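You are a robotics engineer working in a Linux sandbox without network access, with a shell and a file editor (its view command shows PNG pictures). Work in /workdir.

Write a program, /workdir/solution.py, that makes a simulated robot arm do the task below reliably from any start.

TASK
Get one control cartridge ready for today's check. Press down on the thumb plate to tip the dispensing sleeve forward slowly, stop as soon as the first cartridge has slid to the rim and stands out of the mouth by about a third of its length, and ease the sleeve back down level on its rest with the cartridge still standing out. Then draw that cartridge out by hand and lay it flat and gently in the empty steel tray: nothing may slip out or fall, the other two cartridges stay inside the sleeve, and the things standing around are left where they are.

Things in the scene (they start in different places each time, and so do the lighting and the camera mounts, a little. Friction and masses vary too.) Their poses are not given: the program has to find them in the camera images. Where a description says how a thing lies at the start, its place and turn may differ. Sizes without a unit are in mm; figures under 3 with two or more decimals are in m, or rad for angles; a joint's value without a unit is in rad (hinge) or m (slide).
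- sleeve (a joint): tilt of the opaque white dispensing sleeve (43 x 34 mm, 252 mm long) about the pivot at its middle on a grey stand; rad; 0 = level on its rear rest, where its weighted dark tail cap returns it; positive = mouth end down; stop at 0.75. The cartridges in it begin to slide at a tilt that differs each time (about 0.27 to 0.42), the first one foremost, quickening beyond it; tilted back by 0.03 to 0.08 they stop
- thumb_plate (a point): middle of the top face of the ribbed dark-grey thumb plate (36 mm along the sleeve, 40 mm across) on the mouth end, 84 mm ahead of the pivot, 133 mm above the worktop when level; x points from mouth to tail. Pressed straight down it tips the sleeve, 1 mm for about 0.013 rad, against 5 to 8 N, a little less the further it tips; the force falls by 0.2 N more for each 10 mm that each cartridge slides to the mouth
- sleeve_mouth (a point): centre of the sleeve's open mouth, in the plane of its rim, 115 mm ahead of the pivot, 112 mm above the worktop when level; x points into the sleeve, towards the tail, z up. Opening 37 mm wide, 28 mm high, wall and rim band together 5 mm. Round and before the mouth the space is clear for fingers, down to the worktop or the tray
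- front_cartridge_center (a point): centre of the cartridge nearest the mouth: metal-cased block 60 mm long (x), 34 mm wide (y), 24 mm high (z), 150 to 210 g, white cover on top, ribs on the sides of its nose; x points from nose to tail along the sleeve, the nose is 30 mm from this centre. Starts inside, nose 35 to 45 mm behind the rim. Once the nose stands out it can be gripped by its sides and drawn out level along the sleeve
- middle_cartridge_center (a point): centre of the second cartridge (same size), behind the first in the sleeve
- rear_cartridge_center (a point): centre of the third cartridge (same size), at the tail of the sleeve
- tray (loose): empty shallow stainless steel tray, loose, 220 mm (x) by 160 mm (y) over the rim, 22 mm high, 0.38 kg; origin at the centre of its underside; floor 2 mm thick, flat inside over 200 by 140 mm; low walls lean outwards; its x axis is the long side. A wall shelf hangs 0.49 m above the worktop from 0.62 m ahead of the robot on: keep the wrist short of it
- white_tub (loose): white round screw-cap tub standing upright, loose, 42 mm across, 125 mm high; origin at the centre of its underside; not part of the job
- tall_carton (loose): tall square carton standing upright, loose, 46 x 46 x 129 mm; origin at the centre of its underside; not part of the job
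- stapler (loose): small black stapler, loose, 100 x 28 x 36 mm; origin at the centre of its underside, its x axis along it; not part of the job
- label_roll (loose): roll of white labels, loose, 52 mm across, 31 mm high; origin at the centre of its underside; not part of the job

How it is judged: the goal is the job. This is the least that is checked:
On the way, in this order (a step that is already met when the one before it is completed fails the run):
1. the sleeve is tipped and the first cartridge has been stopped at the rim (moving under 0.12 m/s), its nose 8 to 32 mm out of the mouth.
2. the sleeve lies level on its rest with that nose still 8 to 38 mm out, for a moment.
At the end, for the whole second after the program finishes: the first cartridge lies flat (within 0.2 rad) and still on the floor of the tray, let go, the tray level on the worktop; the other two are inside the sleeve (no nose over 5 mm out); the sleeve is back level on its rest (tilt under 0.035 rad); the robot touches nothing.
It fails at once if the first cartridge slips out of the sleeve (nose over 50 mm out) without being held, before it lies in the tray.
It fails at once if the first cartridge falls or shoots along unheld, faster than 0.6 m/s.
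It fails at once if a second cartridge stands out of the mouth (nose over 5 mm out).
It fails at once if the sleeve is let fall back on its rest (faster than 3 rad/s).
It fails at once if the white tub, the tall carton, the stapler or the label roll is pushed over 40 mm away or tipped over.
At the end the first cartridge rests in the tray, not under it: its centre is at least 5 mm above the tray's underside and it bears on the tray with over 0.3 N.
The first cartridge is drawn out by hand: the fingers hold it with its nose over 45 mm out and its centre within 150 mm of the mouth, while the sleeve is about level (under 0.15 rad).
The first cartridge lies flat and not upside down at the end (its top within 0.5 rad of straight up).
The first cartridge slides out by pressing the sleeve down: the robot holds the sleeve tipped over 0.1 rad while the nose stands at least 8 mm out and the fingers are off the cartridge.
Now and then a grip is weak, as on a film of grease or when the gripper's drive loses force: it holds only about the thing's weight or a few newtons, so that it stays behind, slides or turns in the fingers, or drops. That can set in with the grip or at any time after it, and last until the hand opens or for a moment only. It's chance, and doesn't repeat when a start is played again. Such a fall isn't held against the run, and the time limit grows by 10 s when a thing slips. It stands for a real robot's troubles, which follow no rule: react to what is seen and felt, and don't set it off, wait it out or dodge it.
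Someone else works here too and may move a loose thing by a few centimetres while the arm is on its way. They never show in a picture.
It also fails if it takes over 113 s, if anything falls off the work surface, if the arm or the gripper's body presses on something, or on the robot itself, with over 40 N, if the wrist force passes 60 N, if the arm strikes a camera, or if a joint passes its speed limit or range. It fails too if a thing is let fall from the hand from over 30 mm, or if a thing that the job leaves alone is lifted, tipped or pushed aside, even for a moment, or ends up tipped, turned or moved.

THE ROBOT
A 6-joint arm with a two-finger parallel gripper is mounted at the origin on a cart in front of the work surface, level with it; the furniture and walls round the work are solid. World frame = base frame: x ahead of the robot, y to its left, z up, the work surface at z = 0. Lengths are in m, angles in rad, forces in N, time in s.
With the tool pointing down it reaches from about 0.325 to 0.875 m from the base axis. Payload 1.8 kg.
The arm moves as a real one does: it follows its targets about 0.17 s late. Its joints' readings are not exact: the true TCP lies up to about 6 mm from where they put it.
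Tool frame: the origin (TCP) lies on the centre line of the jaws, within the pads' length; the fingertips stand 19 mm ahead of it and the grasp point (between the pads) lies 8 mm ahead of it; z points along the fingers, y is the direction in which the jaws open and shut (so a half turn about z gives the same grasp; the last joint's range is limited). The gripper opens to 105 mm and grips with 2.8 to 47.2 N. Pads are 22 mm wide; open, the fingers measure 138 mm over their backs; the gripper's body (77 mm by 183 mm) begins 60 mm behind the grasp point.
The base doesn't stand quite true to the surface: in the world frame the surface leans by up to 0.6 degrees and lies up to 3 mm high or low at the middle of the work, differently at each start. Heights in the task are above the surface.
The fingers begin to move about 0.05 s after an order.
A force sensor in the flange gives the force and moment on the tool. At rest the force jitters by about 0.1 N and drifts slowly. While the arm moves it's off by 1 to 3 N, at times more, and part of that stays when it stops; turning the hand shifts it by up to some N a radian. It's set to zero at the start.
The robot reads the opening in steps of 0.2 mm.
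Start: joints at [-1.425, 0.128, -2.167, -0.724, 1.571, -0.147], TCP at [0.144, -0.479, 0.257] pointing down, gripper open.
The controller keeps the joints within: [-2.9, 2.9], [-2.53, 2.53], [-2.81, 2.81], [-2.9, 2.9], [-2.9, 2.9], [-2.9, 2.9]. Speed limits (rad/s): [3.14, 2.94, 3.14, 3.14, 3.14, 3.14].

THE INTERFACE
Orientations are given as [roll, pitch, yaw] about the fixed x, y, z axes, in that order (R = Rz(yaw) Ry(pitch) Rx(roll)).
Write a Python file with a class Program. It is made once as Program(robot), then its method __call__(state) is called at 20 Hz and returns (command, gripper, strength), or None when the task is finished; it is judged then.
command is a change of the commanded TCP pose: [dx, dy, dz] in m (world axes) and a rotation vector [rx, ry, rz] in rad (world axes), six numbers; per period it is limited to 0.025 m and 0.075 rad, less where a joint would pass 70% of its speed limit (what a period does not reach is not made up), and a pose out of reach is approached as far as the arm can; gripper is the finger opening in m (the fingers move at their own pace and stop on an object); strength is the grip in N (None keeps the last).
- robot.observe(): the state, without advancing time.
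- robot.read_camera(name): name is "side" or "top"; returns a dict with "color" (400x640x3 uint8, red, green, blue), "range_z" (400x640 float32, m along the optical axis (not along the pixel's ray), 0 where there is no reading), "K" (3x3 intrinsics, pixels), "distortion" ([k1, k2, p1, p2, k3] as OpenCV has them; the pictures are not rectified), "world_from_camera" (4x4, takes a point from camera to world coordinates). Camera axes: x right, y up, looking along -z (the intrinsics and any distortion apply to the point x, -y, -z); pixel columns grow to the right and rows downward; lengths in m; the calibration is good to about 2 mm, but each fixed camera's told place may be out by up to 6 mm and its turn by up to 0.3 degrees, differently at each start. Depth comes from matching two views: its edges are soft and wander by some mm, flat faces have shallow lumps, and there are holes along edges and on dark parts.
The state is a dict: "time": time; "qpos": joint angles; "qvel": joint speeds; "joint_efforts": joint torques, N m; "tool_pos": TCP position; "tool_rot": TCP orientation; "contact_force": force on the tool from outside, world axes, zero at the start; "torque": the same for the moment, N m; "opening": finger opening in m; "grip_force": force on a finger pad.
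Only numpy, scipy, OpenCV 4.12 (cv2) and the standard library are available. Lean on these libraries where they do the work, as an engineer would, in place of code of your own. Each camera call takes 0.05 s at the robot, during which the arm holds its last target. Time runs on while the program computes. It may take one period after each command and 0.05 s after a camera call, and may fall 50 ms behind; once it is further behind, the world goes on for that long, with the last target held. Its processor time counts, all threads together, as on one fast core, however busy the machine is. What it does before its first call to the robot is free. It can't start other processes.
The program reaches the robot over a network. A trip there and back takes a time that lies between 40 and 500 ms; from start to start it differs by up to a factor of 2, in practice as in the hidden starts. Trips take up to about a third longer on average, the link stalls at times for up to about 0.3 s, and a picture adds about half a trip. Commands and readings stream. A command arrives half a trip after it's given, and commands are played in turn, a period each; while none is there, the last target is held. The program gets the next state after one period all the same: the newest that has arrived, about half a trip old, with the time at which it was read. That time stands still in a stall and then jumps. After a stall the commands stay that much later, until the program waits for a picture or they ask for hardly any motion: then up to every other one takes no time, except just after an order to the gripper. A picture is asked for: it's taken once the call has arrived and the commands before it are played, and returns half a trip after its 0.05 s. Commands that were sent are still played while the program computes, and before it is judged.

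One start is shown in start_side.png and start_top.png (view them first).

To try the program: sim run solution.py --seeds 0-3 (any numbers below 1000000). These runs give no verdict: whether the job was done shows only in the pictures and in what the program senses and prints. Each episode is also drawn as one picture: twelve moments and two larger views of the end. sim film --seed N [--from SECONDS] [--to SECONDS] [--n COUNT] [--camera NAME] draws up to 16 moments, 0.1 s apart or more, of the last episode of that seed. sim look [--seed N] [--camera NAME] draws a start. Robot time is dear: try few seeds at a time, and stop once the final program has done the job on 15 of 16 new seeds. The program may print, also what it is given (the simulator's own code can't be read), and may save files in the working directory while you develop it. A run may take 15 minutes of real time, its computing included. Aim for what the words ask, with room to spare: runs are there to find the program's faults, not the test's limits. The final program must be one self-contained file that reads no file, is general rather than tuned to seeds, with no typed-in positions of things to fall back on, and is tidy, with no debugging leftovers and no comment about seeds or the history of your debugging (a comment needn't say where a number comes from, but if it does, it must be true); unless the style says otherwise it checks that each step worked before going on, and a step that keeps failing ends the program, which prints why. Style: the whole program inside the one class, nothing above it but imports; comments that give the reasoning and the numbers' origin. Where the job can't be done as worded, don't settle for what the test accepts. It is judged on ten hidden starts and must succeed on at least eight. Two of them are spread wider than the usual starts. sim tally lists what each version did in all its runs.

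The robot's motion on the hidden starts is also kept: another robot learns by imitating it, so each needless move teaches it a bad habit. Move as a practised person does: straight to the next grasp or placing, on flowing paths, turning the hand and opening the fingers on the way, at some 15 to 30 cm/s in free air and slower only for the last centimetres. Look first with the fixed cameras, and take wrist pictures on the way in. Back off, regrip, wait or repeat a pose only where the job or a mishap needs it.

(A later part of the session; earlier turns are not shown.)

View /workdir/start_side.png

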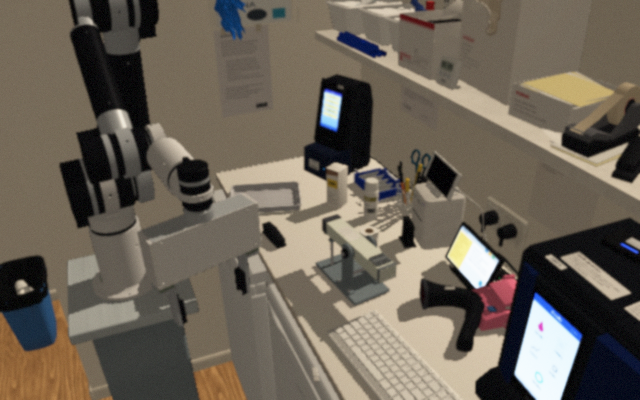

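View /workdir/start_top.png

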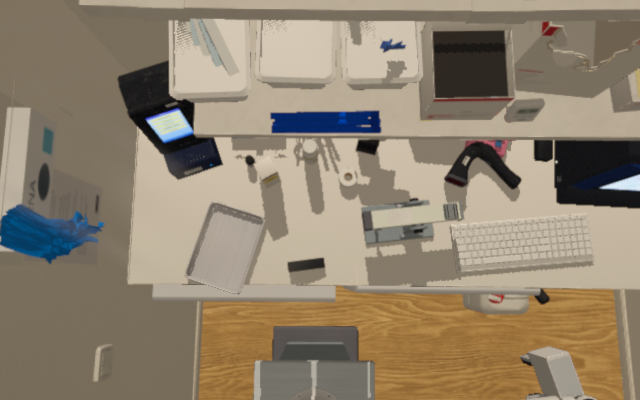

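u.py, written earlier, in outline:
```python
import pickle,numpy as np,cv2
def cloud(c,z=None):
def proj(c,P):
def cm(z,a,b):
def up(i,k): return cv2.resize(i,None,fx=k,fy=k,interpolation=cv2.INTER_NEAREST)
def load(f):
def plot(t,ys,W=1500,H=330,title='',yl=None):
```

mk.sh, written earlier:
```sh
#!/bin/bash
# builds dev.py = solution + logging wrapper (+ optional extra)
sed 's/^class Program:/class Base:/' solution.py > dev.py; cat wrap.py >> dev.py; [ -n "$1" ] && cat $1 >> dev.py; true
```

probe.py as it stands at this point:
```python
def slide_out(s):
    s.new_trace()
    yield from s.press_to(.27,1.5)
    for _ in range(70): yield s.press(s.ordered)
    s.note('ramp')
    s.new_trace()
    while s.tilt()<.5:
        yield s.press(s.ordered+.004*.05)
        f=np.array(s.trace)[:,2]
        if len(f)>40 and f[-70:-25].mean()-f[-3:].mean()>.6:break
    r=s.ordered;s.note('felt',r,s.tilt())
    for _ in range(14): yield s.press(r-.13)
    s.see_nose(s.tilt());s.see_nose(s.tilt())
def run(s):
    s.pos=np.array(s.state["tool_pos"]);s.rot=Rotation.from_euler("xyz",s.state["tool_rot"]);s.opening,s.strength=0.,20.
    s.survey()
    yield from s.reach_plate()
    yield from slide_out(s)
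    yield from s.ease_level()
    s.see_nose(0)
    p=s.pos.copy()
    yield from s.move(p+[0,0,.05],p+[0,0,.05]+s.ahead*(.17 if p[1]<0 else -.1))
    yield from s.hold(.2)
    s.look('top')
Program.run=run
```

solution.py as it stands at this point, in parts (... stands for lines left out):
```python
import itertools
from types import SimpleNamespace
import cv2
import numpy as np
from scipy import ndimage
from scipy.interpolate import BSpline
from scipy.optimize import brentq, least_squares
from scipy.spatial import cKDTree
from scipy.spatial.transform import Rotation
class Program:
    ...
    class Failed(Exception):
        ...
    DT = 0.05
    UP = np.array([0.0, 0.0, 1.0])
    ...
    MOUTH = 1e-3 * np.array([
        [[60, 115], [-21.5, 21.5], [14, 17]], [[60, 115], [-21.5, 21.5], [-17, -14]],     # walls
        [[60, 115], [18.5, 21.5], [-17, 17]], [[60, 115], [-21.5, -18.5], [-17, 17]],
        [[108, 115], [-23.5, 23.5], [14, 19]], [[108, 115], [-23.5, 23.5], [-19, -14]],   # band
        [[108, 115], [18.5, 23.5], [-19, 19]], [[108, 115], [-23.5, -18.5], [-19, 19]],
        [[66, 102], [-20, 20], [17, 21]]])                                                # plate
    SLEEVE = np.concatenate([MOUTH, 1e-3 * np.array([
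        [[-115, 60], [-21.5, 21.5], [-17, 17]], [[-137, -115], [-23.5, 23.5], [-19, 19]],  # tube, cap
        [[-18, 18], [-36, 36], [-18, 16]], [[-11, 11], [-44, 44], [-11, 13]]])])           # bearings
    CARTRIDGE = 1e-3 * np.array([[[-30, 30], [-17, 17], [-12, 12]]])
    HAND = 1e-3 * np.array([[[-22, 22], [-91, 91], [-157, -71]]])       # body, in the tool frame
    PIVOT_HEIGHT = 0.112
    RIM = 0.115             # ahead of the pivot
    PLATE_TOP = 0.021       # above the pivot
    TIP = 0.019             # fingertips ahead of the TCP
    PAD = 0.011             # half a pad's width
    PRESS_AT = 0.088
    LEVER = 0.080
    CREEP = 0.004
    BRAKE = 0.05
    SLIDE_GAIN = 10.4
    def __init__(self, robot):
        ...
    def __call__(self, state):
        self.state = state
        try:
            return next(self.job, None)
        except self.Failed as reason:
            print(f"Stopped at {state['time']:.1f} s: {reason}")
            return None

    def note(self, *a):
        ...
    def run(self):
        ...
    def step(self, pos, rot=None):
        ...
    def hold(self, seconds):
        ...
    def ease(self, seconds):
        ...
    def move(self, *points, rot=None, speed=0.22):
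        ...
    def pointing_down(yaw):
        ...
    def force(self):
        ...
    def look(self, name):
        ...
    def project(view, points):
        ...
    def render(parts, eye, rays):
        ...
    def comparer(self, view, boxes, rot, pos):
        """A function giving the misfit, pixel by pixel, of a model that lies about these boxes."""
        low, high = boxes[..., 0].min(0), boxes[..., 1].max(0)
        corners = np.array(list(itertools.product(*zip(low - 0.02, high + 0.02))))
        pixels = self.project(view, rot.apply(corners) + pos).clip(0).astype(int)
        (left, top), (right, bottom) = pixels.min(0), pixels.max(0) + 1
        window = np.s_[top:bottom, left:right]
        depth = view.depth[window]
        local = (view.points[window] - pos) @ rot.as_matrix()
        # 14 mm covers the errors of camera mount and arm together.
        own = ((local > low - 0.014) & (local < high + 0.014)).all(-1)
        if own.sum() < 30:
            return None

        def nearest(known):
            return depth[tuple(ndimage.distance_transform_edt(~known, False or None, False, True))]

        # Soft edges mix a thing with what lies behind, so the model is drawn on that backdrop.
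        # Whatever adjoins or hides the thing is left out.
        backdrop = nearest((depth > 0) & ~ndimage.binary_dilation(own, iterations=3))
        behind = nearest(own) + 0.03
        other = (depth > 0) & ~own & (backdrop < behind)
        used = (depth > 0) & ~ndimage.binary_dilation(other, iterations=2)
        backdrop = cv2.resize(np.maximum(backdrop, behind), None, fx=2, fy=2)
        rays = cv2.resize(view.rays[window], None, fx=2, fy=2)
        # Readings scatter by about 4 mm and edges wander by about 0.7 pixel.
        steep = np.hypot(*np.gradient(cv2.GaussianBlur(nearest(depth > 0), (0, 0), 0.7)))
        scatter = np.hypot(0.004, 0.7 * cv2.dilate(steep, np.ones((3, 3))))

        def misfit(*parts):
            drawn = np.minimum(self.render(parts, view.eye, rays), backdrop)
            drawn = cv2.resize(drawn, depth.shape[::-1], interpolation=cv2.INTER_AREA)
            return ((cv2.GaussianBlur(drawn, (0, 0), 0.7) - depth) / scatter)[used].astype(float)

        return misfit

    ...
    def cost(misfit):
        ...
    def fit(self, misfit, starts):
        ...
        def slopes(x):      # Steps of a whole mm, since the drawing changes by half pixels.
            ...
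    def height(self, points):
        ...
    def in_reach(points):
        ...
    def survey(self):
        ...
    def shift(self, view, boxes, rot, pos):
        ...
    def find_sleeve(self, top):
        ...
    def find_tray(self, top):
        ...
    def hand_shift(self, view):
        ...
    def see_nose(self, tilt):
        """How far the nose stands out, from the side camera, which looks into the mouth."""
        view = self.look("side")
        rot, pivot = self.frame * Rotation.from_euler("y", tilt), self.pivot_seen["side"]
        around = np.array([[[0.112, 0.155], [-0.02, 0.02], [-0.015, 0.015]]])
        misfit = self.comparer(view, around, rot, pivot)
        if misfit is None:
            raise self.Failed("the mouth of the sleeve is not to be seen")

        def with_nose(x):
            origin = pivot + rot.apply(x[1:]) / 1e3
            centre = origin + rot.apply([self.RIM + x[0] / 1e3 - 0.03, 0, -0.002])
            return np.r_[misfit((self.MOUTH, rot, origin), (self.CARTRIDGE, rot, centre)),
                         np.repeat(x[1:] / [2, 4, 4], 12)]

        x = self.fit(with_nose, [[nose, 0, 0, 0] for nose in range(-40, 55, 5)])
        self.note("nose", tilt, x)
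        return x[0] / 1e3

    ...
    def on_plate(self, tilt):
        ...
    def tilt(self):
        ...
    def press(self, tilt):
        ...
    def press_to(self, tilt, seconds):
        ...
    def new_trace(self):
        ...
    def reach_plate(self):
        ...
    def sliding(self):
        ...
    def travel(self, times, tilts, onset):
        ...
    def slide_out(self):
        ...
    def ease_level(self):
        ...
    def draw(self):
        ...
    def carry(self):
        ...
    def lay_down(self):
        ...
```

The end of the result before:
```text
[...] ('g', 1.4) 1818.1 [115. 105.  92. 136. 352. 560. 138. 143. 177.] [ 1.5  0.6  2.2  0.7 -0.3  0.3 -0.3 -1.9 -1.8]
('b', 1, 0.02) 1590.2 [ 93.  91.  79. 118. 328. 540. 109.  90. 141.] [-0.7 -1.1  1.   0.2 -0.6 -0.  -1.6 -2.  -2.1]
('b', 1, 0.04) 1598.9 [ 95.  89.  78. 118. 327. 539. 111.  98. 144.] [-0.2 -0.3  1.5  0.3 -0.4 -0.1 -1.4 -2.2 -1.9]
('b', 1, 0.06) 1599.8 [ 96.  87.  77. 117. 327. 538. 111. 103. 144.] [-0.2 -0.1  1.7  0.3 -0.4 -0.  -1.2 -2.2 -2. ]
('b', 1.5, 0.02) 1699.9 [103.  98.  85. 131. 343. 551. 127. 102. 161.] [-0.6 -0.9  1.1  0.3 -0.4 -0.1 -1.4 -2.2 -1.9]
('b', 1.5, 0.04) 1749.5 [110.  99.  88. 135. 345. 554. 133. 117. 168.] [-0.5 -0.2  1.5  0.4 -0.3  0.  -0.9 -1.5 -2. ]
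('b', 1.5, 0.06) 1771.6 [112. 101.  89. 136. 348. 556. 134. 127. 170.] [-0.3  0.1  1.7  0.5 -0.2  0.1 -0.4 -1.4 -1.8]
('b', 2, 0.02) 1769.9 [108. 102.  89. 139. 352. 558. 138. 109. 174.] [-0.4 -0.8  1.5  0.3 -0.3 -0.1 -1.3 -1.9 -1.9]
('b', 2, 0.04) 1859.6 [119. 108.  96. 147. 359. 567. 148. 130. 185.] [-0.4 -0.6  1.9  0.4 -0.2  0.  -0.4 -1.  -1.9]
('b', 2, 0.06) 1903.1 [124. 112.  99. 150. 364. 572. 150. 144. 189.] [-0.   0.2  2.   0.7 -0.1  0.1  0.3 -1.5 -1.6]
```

```bash
cd /workdir; rm data/e_0.35704.pkl; mkdir -p old; mv data/r_* old/; python3 - <<'E'
s=open('wrap.py').read()
a=s.index("            pics=");b=s.index("            return None\n        return o")
s=s[:a]+"""            for j in range(0,len(s.L),400):
                with open('/workdir/data/r_%s.%02d'%(k,j//400),'wb') as f:
                    for x in s.L[j:j+400]: pickle.dump(x,f)
            open('/workdir/data/r_%s.%02d'%(k,j//400+1),'wb').close()
"""+s[b:]
open('wrap.py','w').write(s)
s=open('u.py').read()
s+='''
_load=load
def load(f):
    if str(f).endswith('pkl'): return _load(f)
    o=[]
    for j in range(99):
        x=_load('data/r_0.%s.%02d'%(f,j))
        if not x: return o
        o+=x
'''
open('u.py','w').write(s)
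s=open('solution.py').read()
s=s.replace('self.note("nose", tilt, x)','self.note("nose", tilt, x.round(1), round(self.cost(with_nose(np.r_[-60, x[1:]])) - self.cost(with_nose(x)), 1), round(self.cost(with_nose(x))))')
open('solution.py','w').write(s)
s=open('probe.py').read()
s='''def slide_out(s):
    s.new_trace()
    yield from s.press_to(.17,1.)
    peak=.29
    while peak<.5:
        s.new_trace()
        yield from s.press_to(peak,.35)
        for _ in range(4): yield s.press(peak)
        yield s.press(peak-.08)
        for _ in range(7): yield s.press(peak-.14)
        T=np.array(s.trace)
        s.note('dip',peak,T[:,1].max(),T[:6,2].mean())
        n=s.see_nose(peak-.12)
        if n>.017:break
        if n<-.004: peak+=.008
'''+s[s.index('def run'):]
open('probe.py','w').write(s)
E
./mk.sh probe.py; sim run dev.py --seeds 1,4,5,6 | grep -v -e 'tray sc' -e survey | sed -z 's/\n *[0-9.]* nose/ nose/g'
```

```text
seed 1: ran (30.19 s, 0.78 s of it while the program computed)
  peaks (forces smoothed over 0.04 s; joint_speed as a share of its limit): {'wrist_N': 9.41, 'joint_speed': 0.26}
  printed:
    3.71 hand {'top': array([-0.0034,  0.0046, -0.0006]), 'side': array([ 0.0032, -0.0028, -0.0004])} disagree [-3.3528 -1.9995  0.4212]
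    4.77 touch [ 0.      0.0016 -0.0006] [ 0.0008 -0.0013  0.0029]
    6.71 dip 0.29 0.2834 7.4562 nose 0.17 [-40.   -0.2  -1.4  -1.2] 0.0 100
    8.01 dip 0.298 0.2857 6.8681 nose 0.178 [-12.4   0.3  -2.   -0.5] 0.0 100
    9.28 dip 0.306 0.293 7.1154 nose 0.186 [-40.   -0.6  -1.9  -0.9] 0.0 101
    10.55 dip 0.314 0.2994 7.0034 nose 0.194 [-10.7  -0.4  -1.6  -1.5] 0.5 97
    11.78 dip 0.322 0.3055 6.9573 nose 0.202 [-9.1 -0.6 -1.3 -0.7] 1.7 88
    13.00 dip 0.33 0.312 7.0003 nose 0.21 [-40.   -0.4  -1.7   0.3] 0.0 89
    14.29 dip 0.338 0.3187 7.0603 nose 0.218 [-10.8   0.   -1.5  -0.7] 0.1 85
    15.53 dip 0.346 0.3251 6.7174 nose 0.226 [-7.6  0.1 -1.8 -0.2] 2.0 96
    16.82 dip 0.354 0.3308 6.612 nose 0.234 [-40.   -0.4  -1.7  -0.5] 0.0 96
    18.15 dip 0.362 0.337 6.733 nose 0.242 [-40.   -0.2  -2.    0.8] 0.0 94
    19.44 dip 0.37 0.3434 6.9505 nose 0.25 [-40.   -0.1  -1.7   0.1] 0.0 90
    20.67 dip 0.378 0.3497 6.3959 nose 0.258 [-40.   -0.3  -1.5  -0.7] 0.0 87
    21.89 dip 0.386 0.3563 5.91 nose 0.266 [-40.   -0.   -2.3   1.8] 0.0 93
    23.18 dip 0.394 0.3484 5.4394 nose 0.274 [-40.   -0.7  -1.1  -0.6] 0.0 99
    24.47 dip 0.402 0.3916 5.0959 nose 0.282 [ 49.1  -1.1  -1.2 -12.9] 1015.2 465 nose 0 [-14.3  -0.8  -2.1   1. ] 1.0 98 nose 0 [-40.   -0.7  -2.6   1.1] 0.0 100
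    log 0.38487
seed 4: ran (29.1 s, 0.38 s of it while the program computed)
  peaks (forces smoothed over 0.04 s; joint_speed as a share of its limit): {'wrist_N': 11.0, 'joint_speed': 0.32}
  printed:
    5.33 hand {'top': array([-0.0042,  0.0003, -0.0061]), 'side': array([-0.0025, -0.0071,  0.0017])} disagree [-0.83    0.4557 -2.1616]
    6.46 touch [-0.0016  0.0001 -0.0024] [ 0.0017 -0.0006  0.0026]
    8.38 dip 0.29 0.2919 8.0643 nose 0.17 [-20.4  -0.3   0.6  -2. ] 1.8 80
    9.77 dip 0.298 0.3093 7.191 nose 0.178 [-16.5  -0.5  -0.7  -2.4] 2.1 82
    11.09 dip 0.306 0.32 7.0407 nose 0.186 [-21.5  -0.3   0.9  -3.6] 1.1 80
    12.48 dip 0.314 0.3252 7.1399 nose 0.194 [-17.9  -0.4  -0.3  -3.4] 3.0 79
    13.81 dip 0.322 0.3318 7.2328 nose 0.202 [-18.7  -0.4   0.4  -2.5] 1.9 80
    15.15 dip 0.33 0.3408 7.1636 nose 0.21 [-16.6  -0.5   0.6  -3.1] 1.3 73
    16.47 dip 0.338 0.3506 7.2097 nose 0.218 [-18.8  -0.7   0.3  -2.9] 2.0 82
    17.82 dip 0.346 0.3587 6.4737 nose 0.226 [-19.    0.    0.6  -3.1] 0.6 81
    19.14 dip 0.354 0.3613 5.45 nose 0.234 [-2.4 -1.2  0.5 -0.3] 75.5 84
    20.52 dip 0.354 0.3552 4.224 nose 0.234 [ 3.  -1.2  1.3 -0.3] 111.9 81
    21.86 dip 0.354 0.3666 3.9551 nose 0.234 [ 6.9 -0.2  0.9 -0.2] 133.7 70
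    23.18 dip 0.354 0.3673 3.4392 nose 0.234 [18.7 -0.5  0.9  0.4] 261.7 71 nose 0 [18.3 -0.2  0.9 -0.4] 279.9 77 nose 0 [15.2 -0.1  2.6  0.8] 252.4 90
    log 0.38368
seed 5: ran (20.05 s, 0.43 s of it while the program computed)
  peaks (forces smoothed over 0.04 s; joint_speed as a share of its limit): {'wrist_N': 9.78, 'joint_speed': 0.27}
  printed:
    4.24 hand {'top': array([-0.0033, -0.0012, -0.0005]), 'side': array([-0.0032, -0.0031,  0.006 ])} disagree [-1.5854  1.2223 -0.8068]
    5.52 touch [-0.0007  0.0006 -0.0022] [ 0.0009 -0.0012  0.0021]
    7.46 dip 0.29 0.2785 7.8529 nose 0.17 [-11.5  -1.6   1.4  -3.7] 7.8 96
    8.77 dip 0.298 0.2892 7.372 nose 0.178 [-11.6  -1.6   1.3  -4. ] 12.0 98
    10.11 dip 0.306 0.2939 7.5395 nose 0.186 [-13.1  -1.9   0.5  -3.2] 7.3 96
    11.45 dip 0.314 0.3062 7.3714 nose 0.194 [-11.   -1.5   0.7  -3.5] 12.6 95
    12.74 dip 0.322 0.3178 7.1368 nose 0.202 [-11.   -1.4   0.6  -3.2] 10.2 93
    14.04 dip 0.33 0.3292 5.5761 nose 0.21 [17.4 -1.4  2.  -4.8] 411.5 108 nose 0 [23.9 -1.5  0.8 -1.3] 633.6 111 nose 0 [23.9 -0.9  0.7 -2.1] 640.1 111
    log 0.35016
seed 6: ran (43.64 s, 0.34 s of it while the program computed)
  peaks (forces smoothed over 0.04 s; joint_speed as a share of its limit): {'wrist_N': 10.95, 'joint_speed': 0.31}
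  printed:
    5.33 hand {'top': array([-0.0012, -0.0022,  0.0038]), 'side': array([ 0.0046, -0.0017,  0.0032])} disagree [ 0.6091 -1.0825 -3.3909]
    6.79 touch [ 0.      0.0002 -0.0031] [ 0.0002 -0.0007  0.0011]
    8.68 dip 0.29 0.2741 8.4992 nose 0.17 [-19.4  -2.1  -1.   -1.4] 1.3 86
    10.12 dip 0.298 0.2907 6.9055 nose 0.178 [-16.5  -1.3  -0.5  -3.2] 3.8 85
    11.42 dip 0.306 0.2989 7.0968 nose 0.186 [-18.4  -1.4  -0.3  -2.7] 2.4 85
    12.88 dip 0.314 0.3016 7.0823 nose 0.194 [-16.7  -1.1  -0.7  -2.1] 1.8 88
    14.22 dip 0.322 0.3161 6.9046 nose 0.202 [-15.1  -0.6  -0.9  -3.2] 7.1 83
    15.54 dip 0.33 0.3209 7.2631 nose 0.21 [-17.7  -1.5  -0.5  -3.5] 3.7 83
    16.88 dip 0.338 0.3328 6.8638 nose 0.218 [-14.7  -1.7  -1.1  -1.2] 4.2 80
    18.28 dip 0.346 0.3395 6.9515 nose 0.226 [-17.2  -1.6  -0.1  -2.3] 3.6 80
    19.63 dip 0.354 0.347 7.1719 nose 0.234 [-14.4  -1.5   0.6  -2.6] 3.8 77
    21.00 dip 0.362 0.3499 7.0605 nose 0.242 [-14.5  -1.7  -1.3  -4.2] 2.6 85
    22.33 dip 0.37 0.3627 7.0465 nose 0.25 [-13.6  -0.8  -0.7  -2.5] 5.9 72
    23.70 dip 0.378 0.3695 6.5504 nose 0.258 [-12.6  -1.2   0.4  -2.7] 4.7 72
    25.13 dip 0.386 0.3763 6.7022 nose 0.266 [-12.9  -1.6  -0.3  -2.5] 5.3 76
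    26.49 dip 0.394 0.3846 6.8042 nose 0.274 [-12.8  -1.8  -0.4  -3.1] 6.8 72
    27.82 dip 0.402 0.3937 6.854 nose 0.282 [-13.9  -1.8   0.3  -2. ] 5.1 76
    29.22 dip 0.41 0.4013 6.6287 nose 0.29 [-11.2  -1.4  -1.6  -2.8] 9.3 78
    30.59 dip 0.418 0.4093 5.9685 nose 0.298 [-13.   -1.2  -1.3  -1.3] 6.7 71
    32.01 dip 0.426 0.4084 5.1924 nose 0.306 [-2.6 -1.1 -1.1 -1.5] 48.9 60
    33.36 dip 0.426 0.4133 4.3944 nose 0.306 [ 0.3 -0.9 -1.  -1.5] 62.0 68
    34.78 dip 0.426 0.4158 3.9658 nose 0.306 [ 5.1 -1.  -0.3 -0.6] 83.7 71
    36.16 dip 0.426 0.425 3.3295 nose 0.306 [12.9 -0.8 -0.3 -2.3] 156.2 78
    37.61 dip 0.426 0.4226 2.6648 nose 0.306 [32.9 -1.6  1.5 -3.7] 400.4 85 nose 0 [30.4  0.1  1.3 -4.8] 354.5 95 nose 0 [30.  -0.7  2.1 -6.5] 348.3 98
    log 0.36785
seed 1 drawn, picture: /workdir/pics/film_24_1.png
seed 4 drawn, picture: /workdir/pics/film_24_4.png
seed 5 drawn, picture: /workdir/pics/film_24_5.png
seed 6 drawn, picture: /workdir/pics/film_24_6.png
4 run
```

```bash
cd /workdir; cat > v.py <<'E'
from u import *
o=[]
for k,a,b in ((38487,17,25.5),(38368,15,24),(35016,7,15),(36785,29,38.5)):
    L=load(k);S=[v for n,v in L if n=='st' and a<v['time']<b];g=lambda k:np.array([s[k] for s in S]);t=g('time')
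    o.append(plot(t,[g('tool_pos')[:,2]*1e3,g('cmd')[:,2]*1e3],1800,260,str(k)))
    o.append(plot(t,g('contact_force').T,1800,200))
cv2.imwrite('pics/a.png',np.vstack(o))
E
python3 v.py
```

View /workdir/pics/a.png

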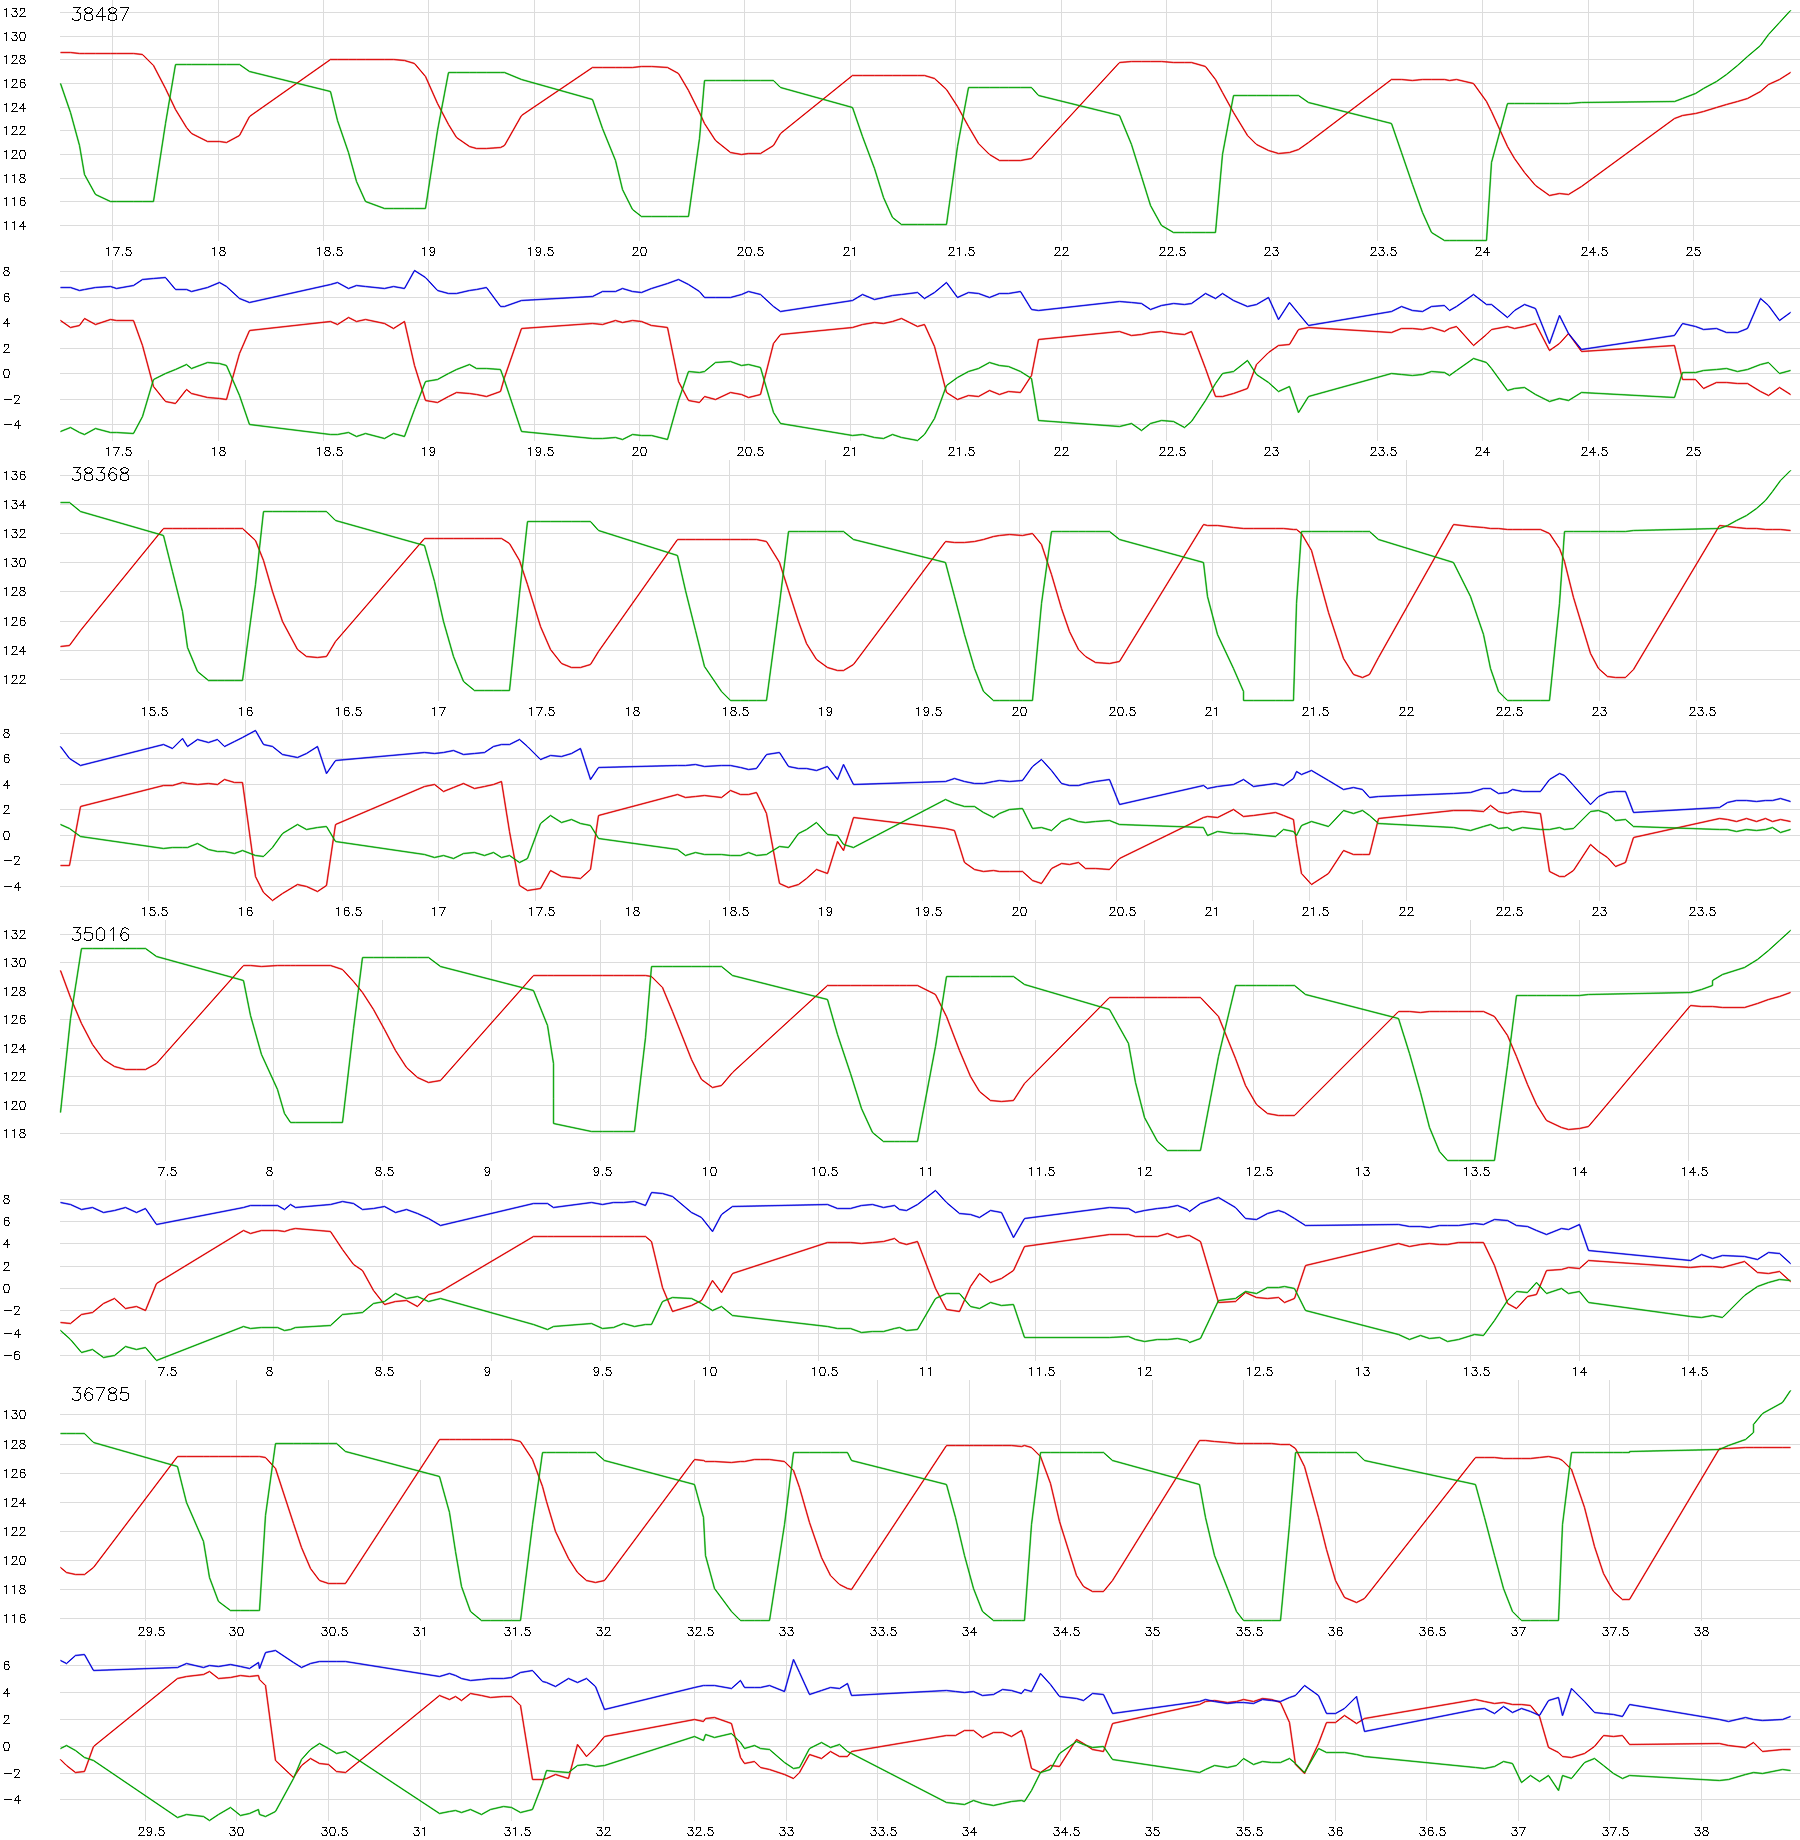

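```bash
cd /workdir; cat > v.py <<'E'
from u import *
from scipy.optimize import least_squares
o=[];A=[]
for k,a,b in ((38487,17,25.5),(35016,7,15),(36785,29,38.5)):
    L=load(k);A+=[v for n,v in L if n=='st'];S=[v for n,v in L if n=='st' and a<v['time']<b];g=lambda k:np.array([s[k] for s in S]);t=g('time')
    q=g('qpos');print(q[0]);q=(q-q[0])*1e3
    o.append(plot(t,[q[:,1]],1800,180,str(k)))
    o.append(plot(t,[q[:,2],q[:,3],q[:,0],q[:,4]],1800,230,'q3 r q4 g q1 b q5 k'))
    e=g('joint_efforts');o.append(plot(t,[e[:,2],e[:,3],e[:,1]],1800,200,'eff3 r 4 g 2 b'))
cv2.imwrite('pics/a.png',np.vstack(o))
A+=[v for n,v in load('old/r_0.37375.pkl') if n=='st']
q=np.array([s['qpos'] for s in A]);p=np.array([s['tool_pos'] for s in A]);r=p[:,0]*np.cos(q[:,0])+p[:,1]*np.sin(q[:,0]);print('lat',(-p[:,0]*np.sin(q[:,0])+p[:,1]*np.cos(q[:,0])).mean())
a1=q[:,1];a2=a1-q[:,2];a3=a2+q[:,3]
def f(x): return np.r_[x[1]*np.sin(a1)+x[2]*np.sin(a2)+x[3]*np.sin(a3)+x[4]*np.cos(a3)-r,x[0]+x[1]*np.cos(a1)+x[2]*np.cos(a2)+x[3]*np.cos(a3)-x[4]*np.sin(a3)-p[:,2]]
s=least_squares(f,np.ones(5)*.2);print(s.x,abs(s.fun).max())
E
python3 v.py
```

View /workdir/pics/a.png

```text
[-0.6339  0.6837 -1.8258 -0.9517  1.5675  0.6487]
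[-0.6402  0.6347 -1.9298 -1.0023  1.5656  0.9218]
[ 0.064   0.5692 -2.1455 -1.146   1.5655  1.5847]
lat 0.07239852197599961
[0.277  0.3937 0.3212 0.2038 0.1972] 2.346474678005528e-06
```

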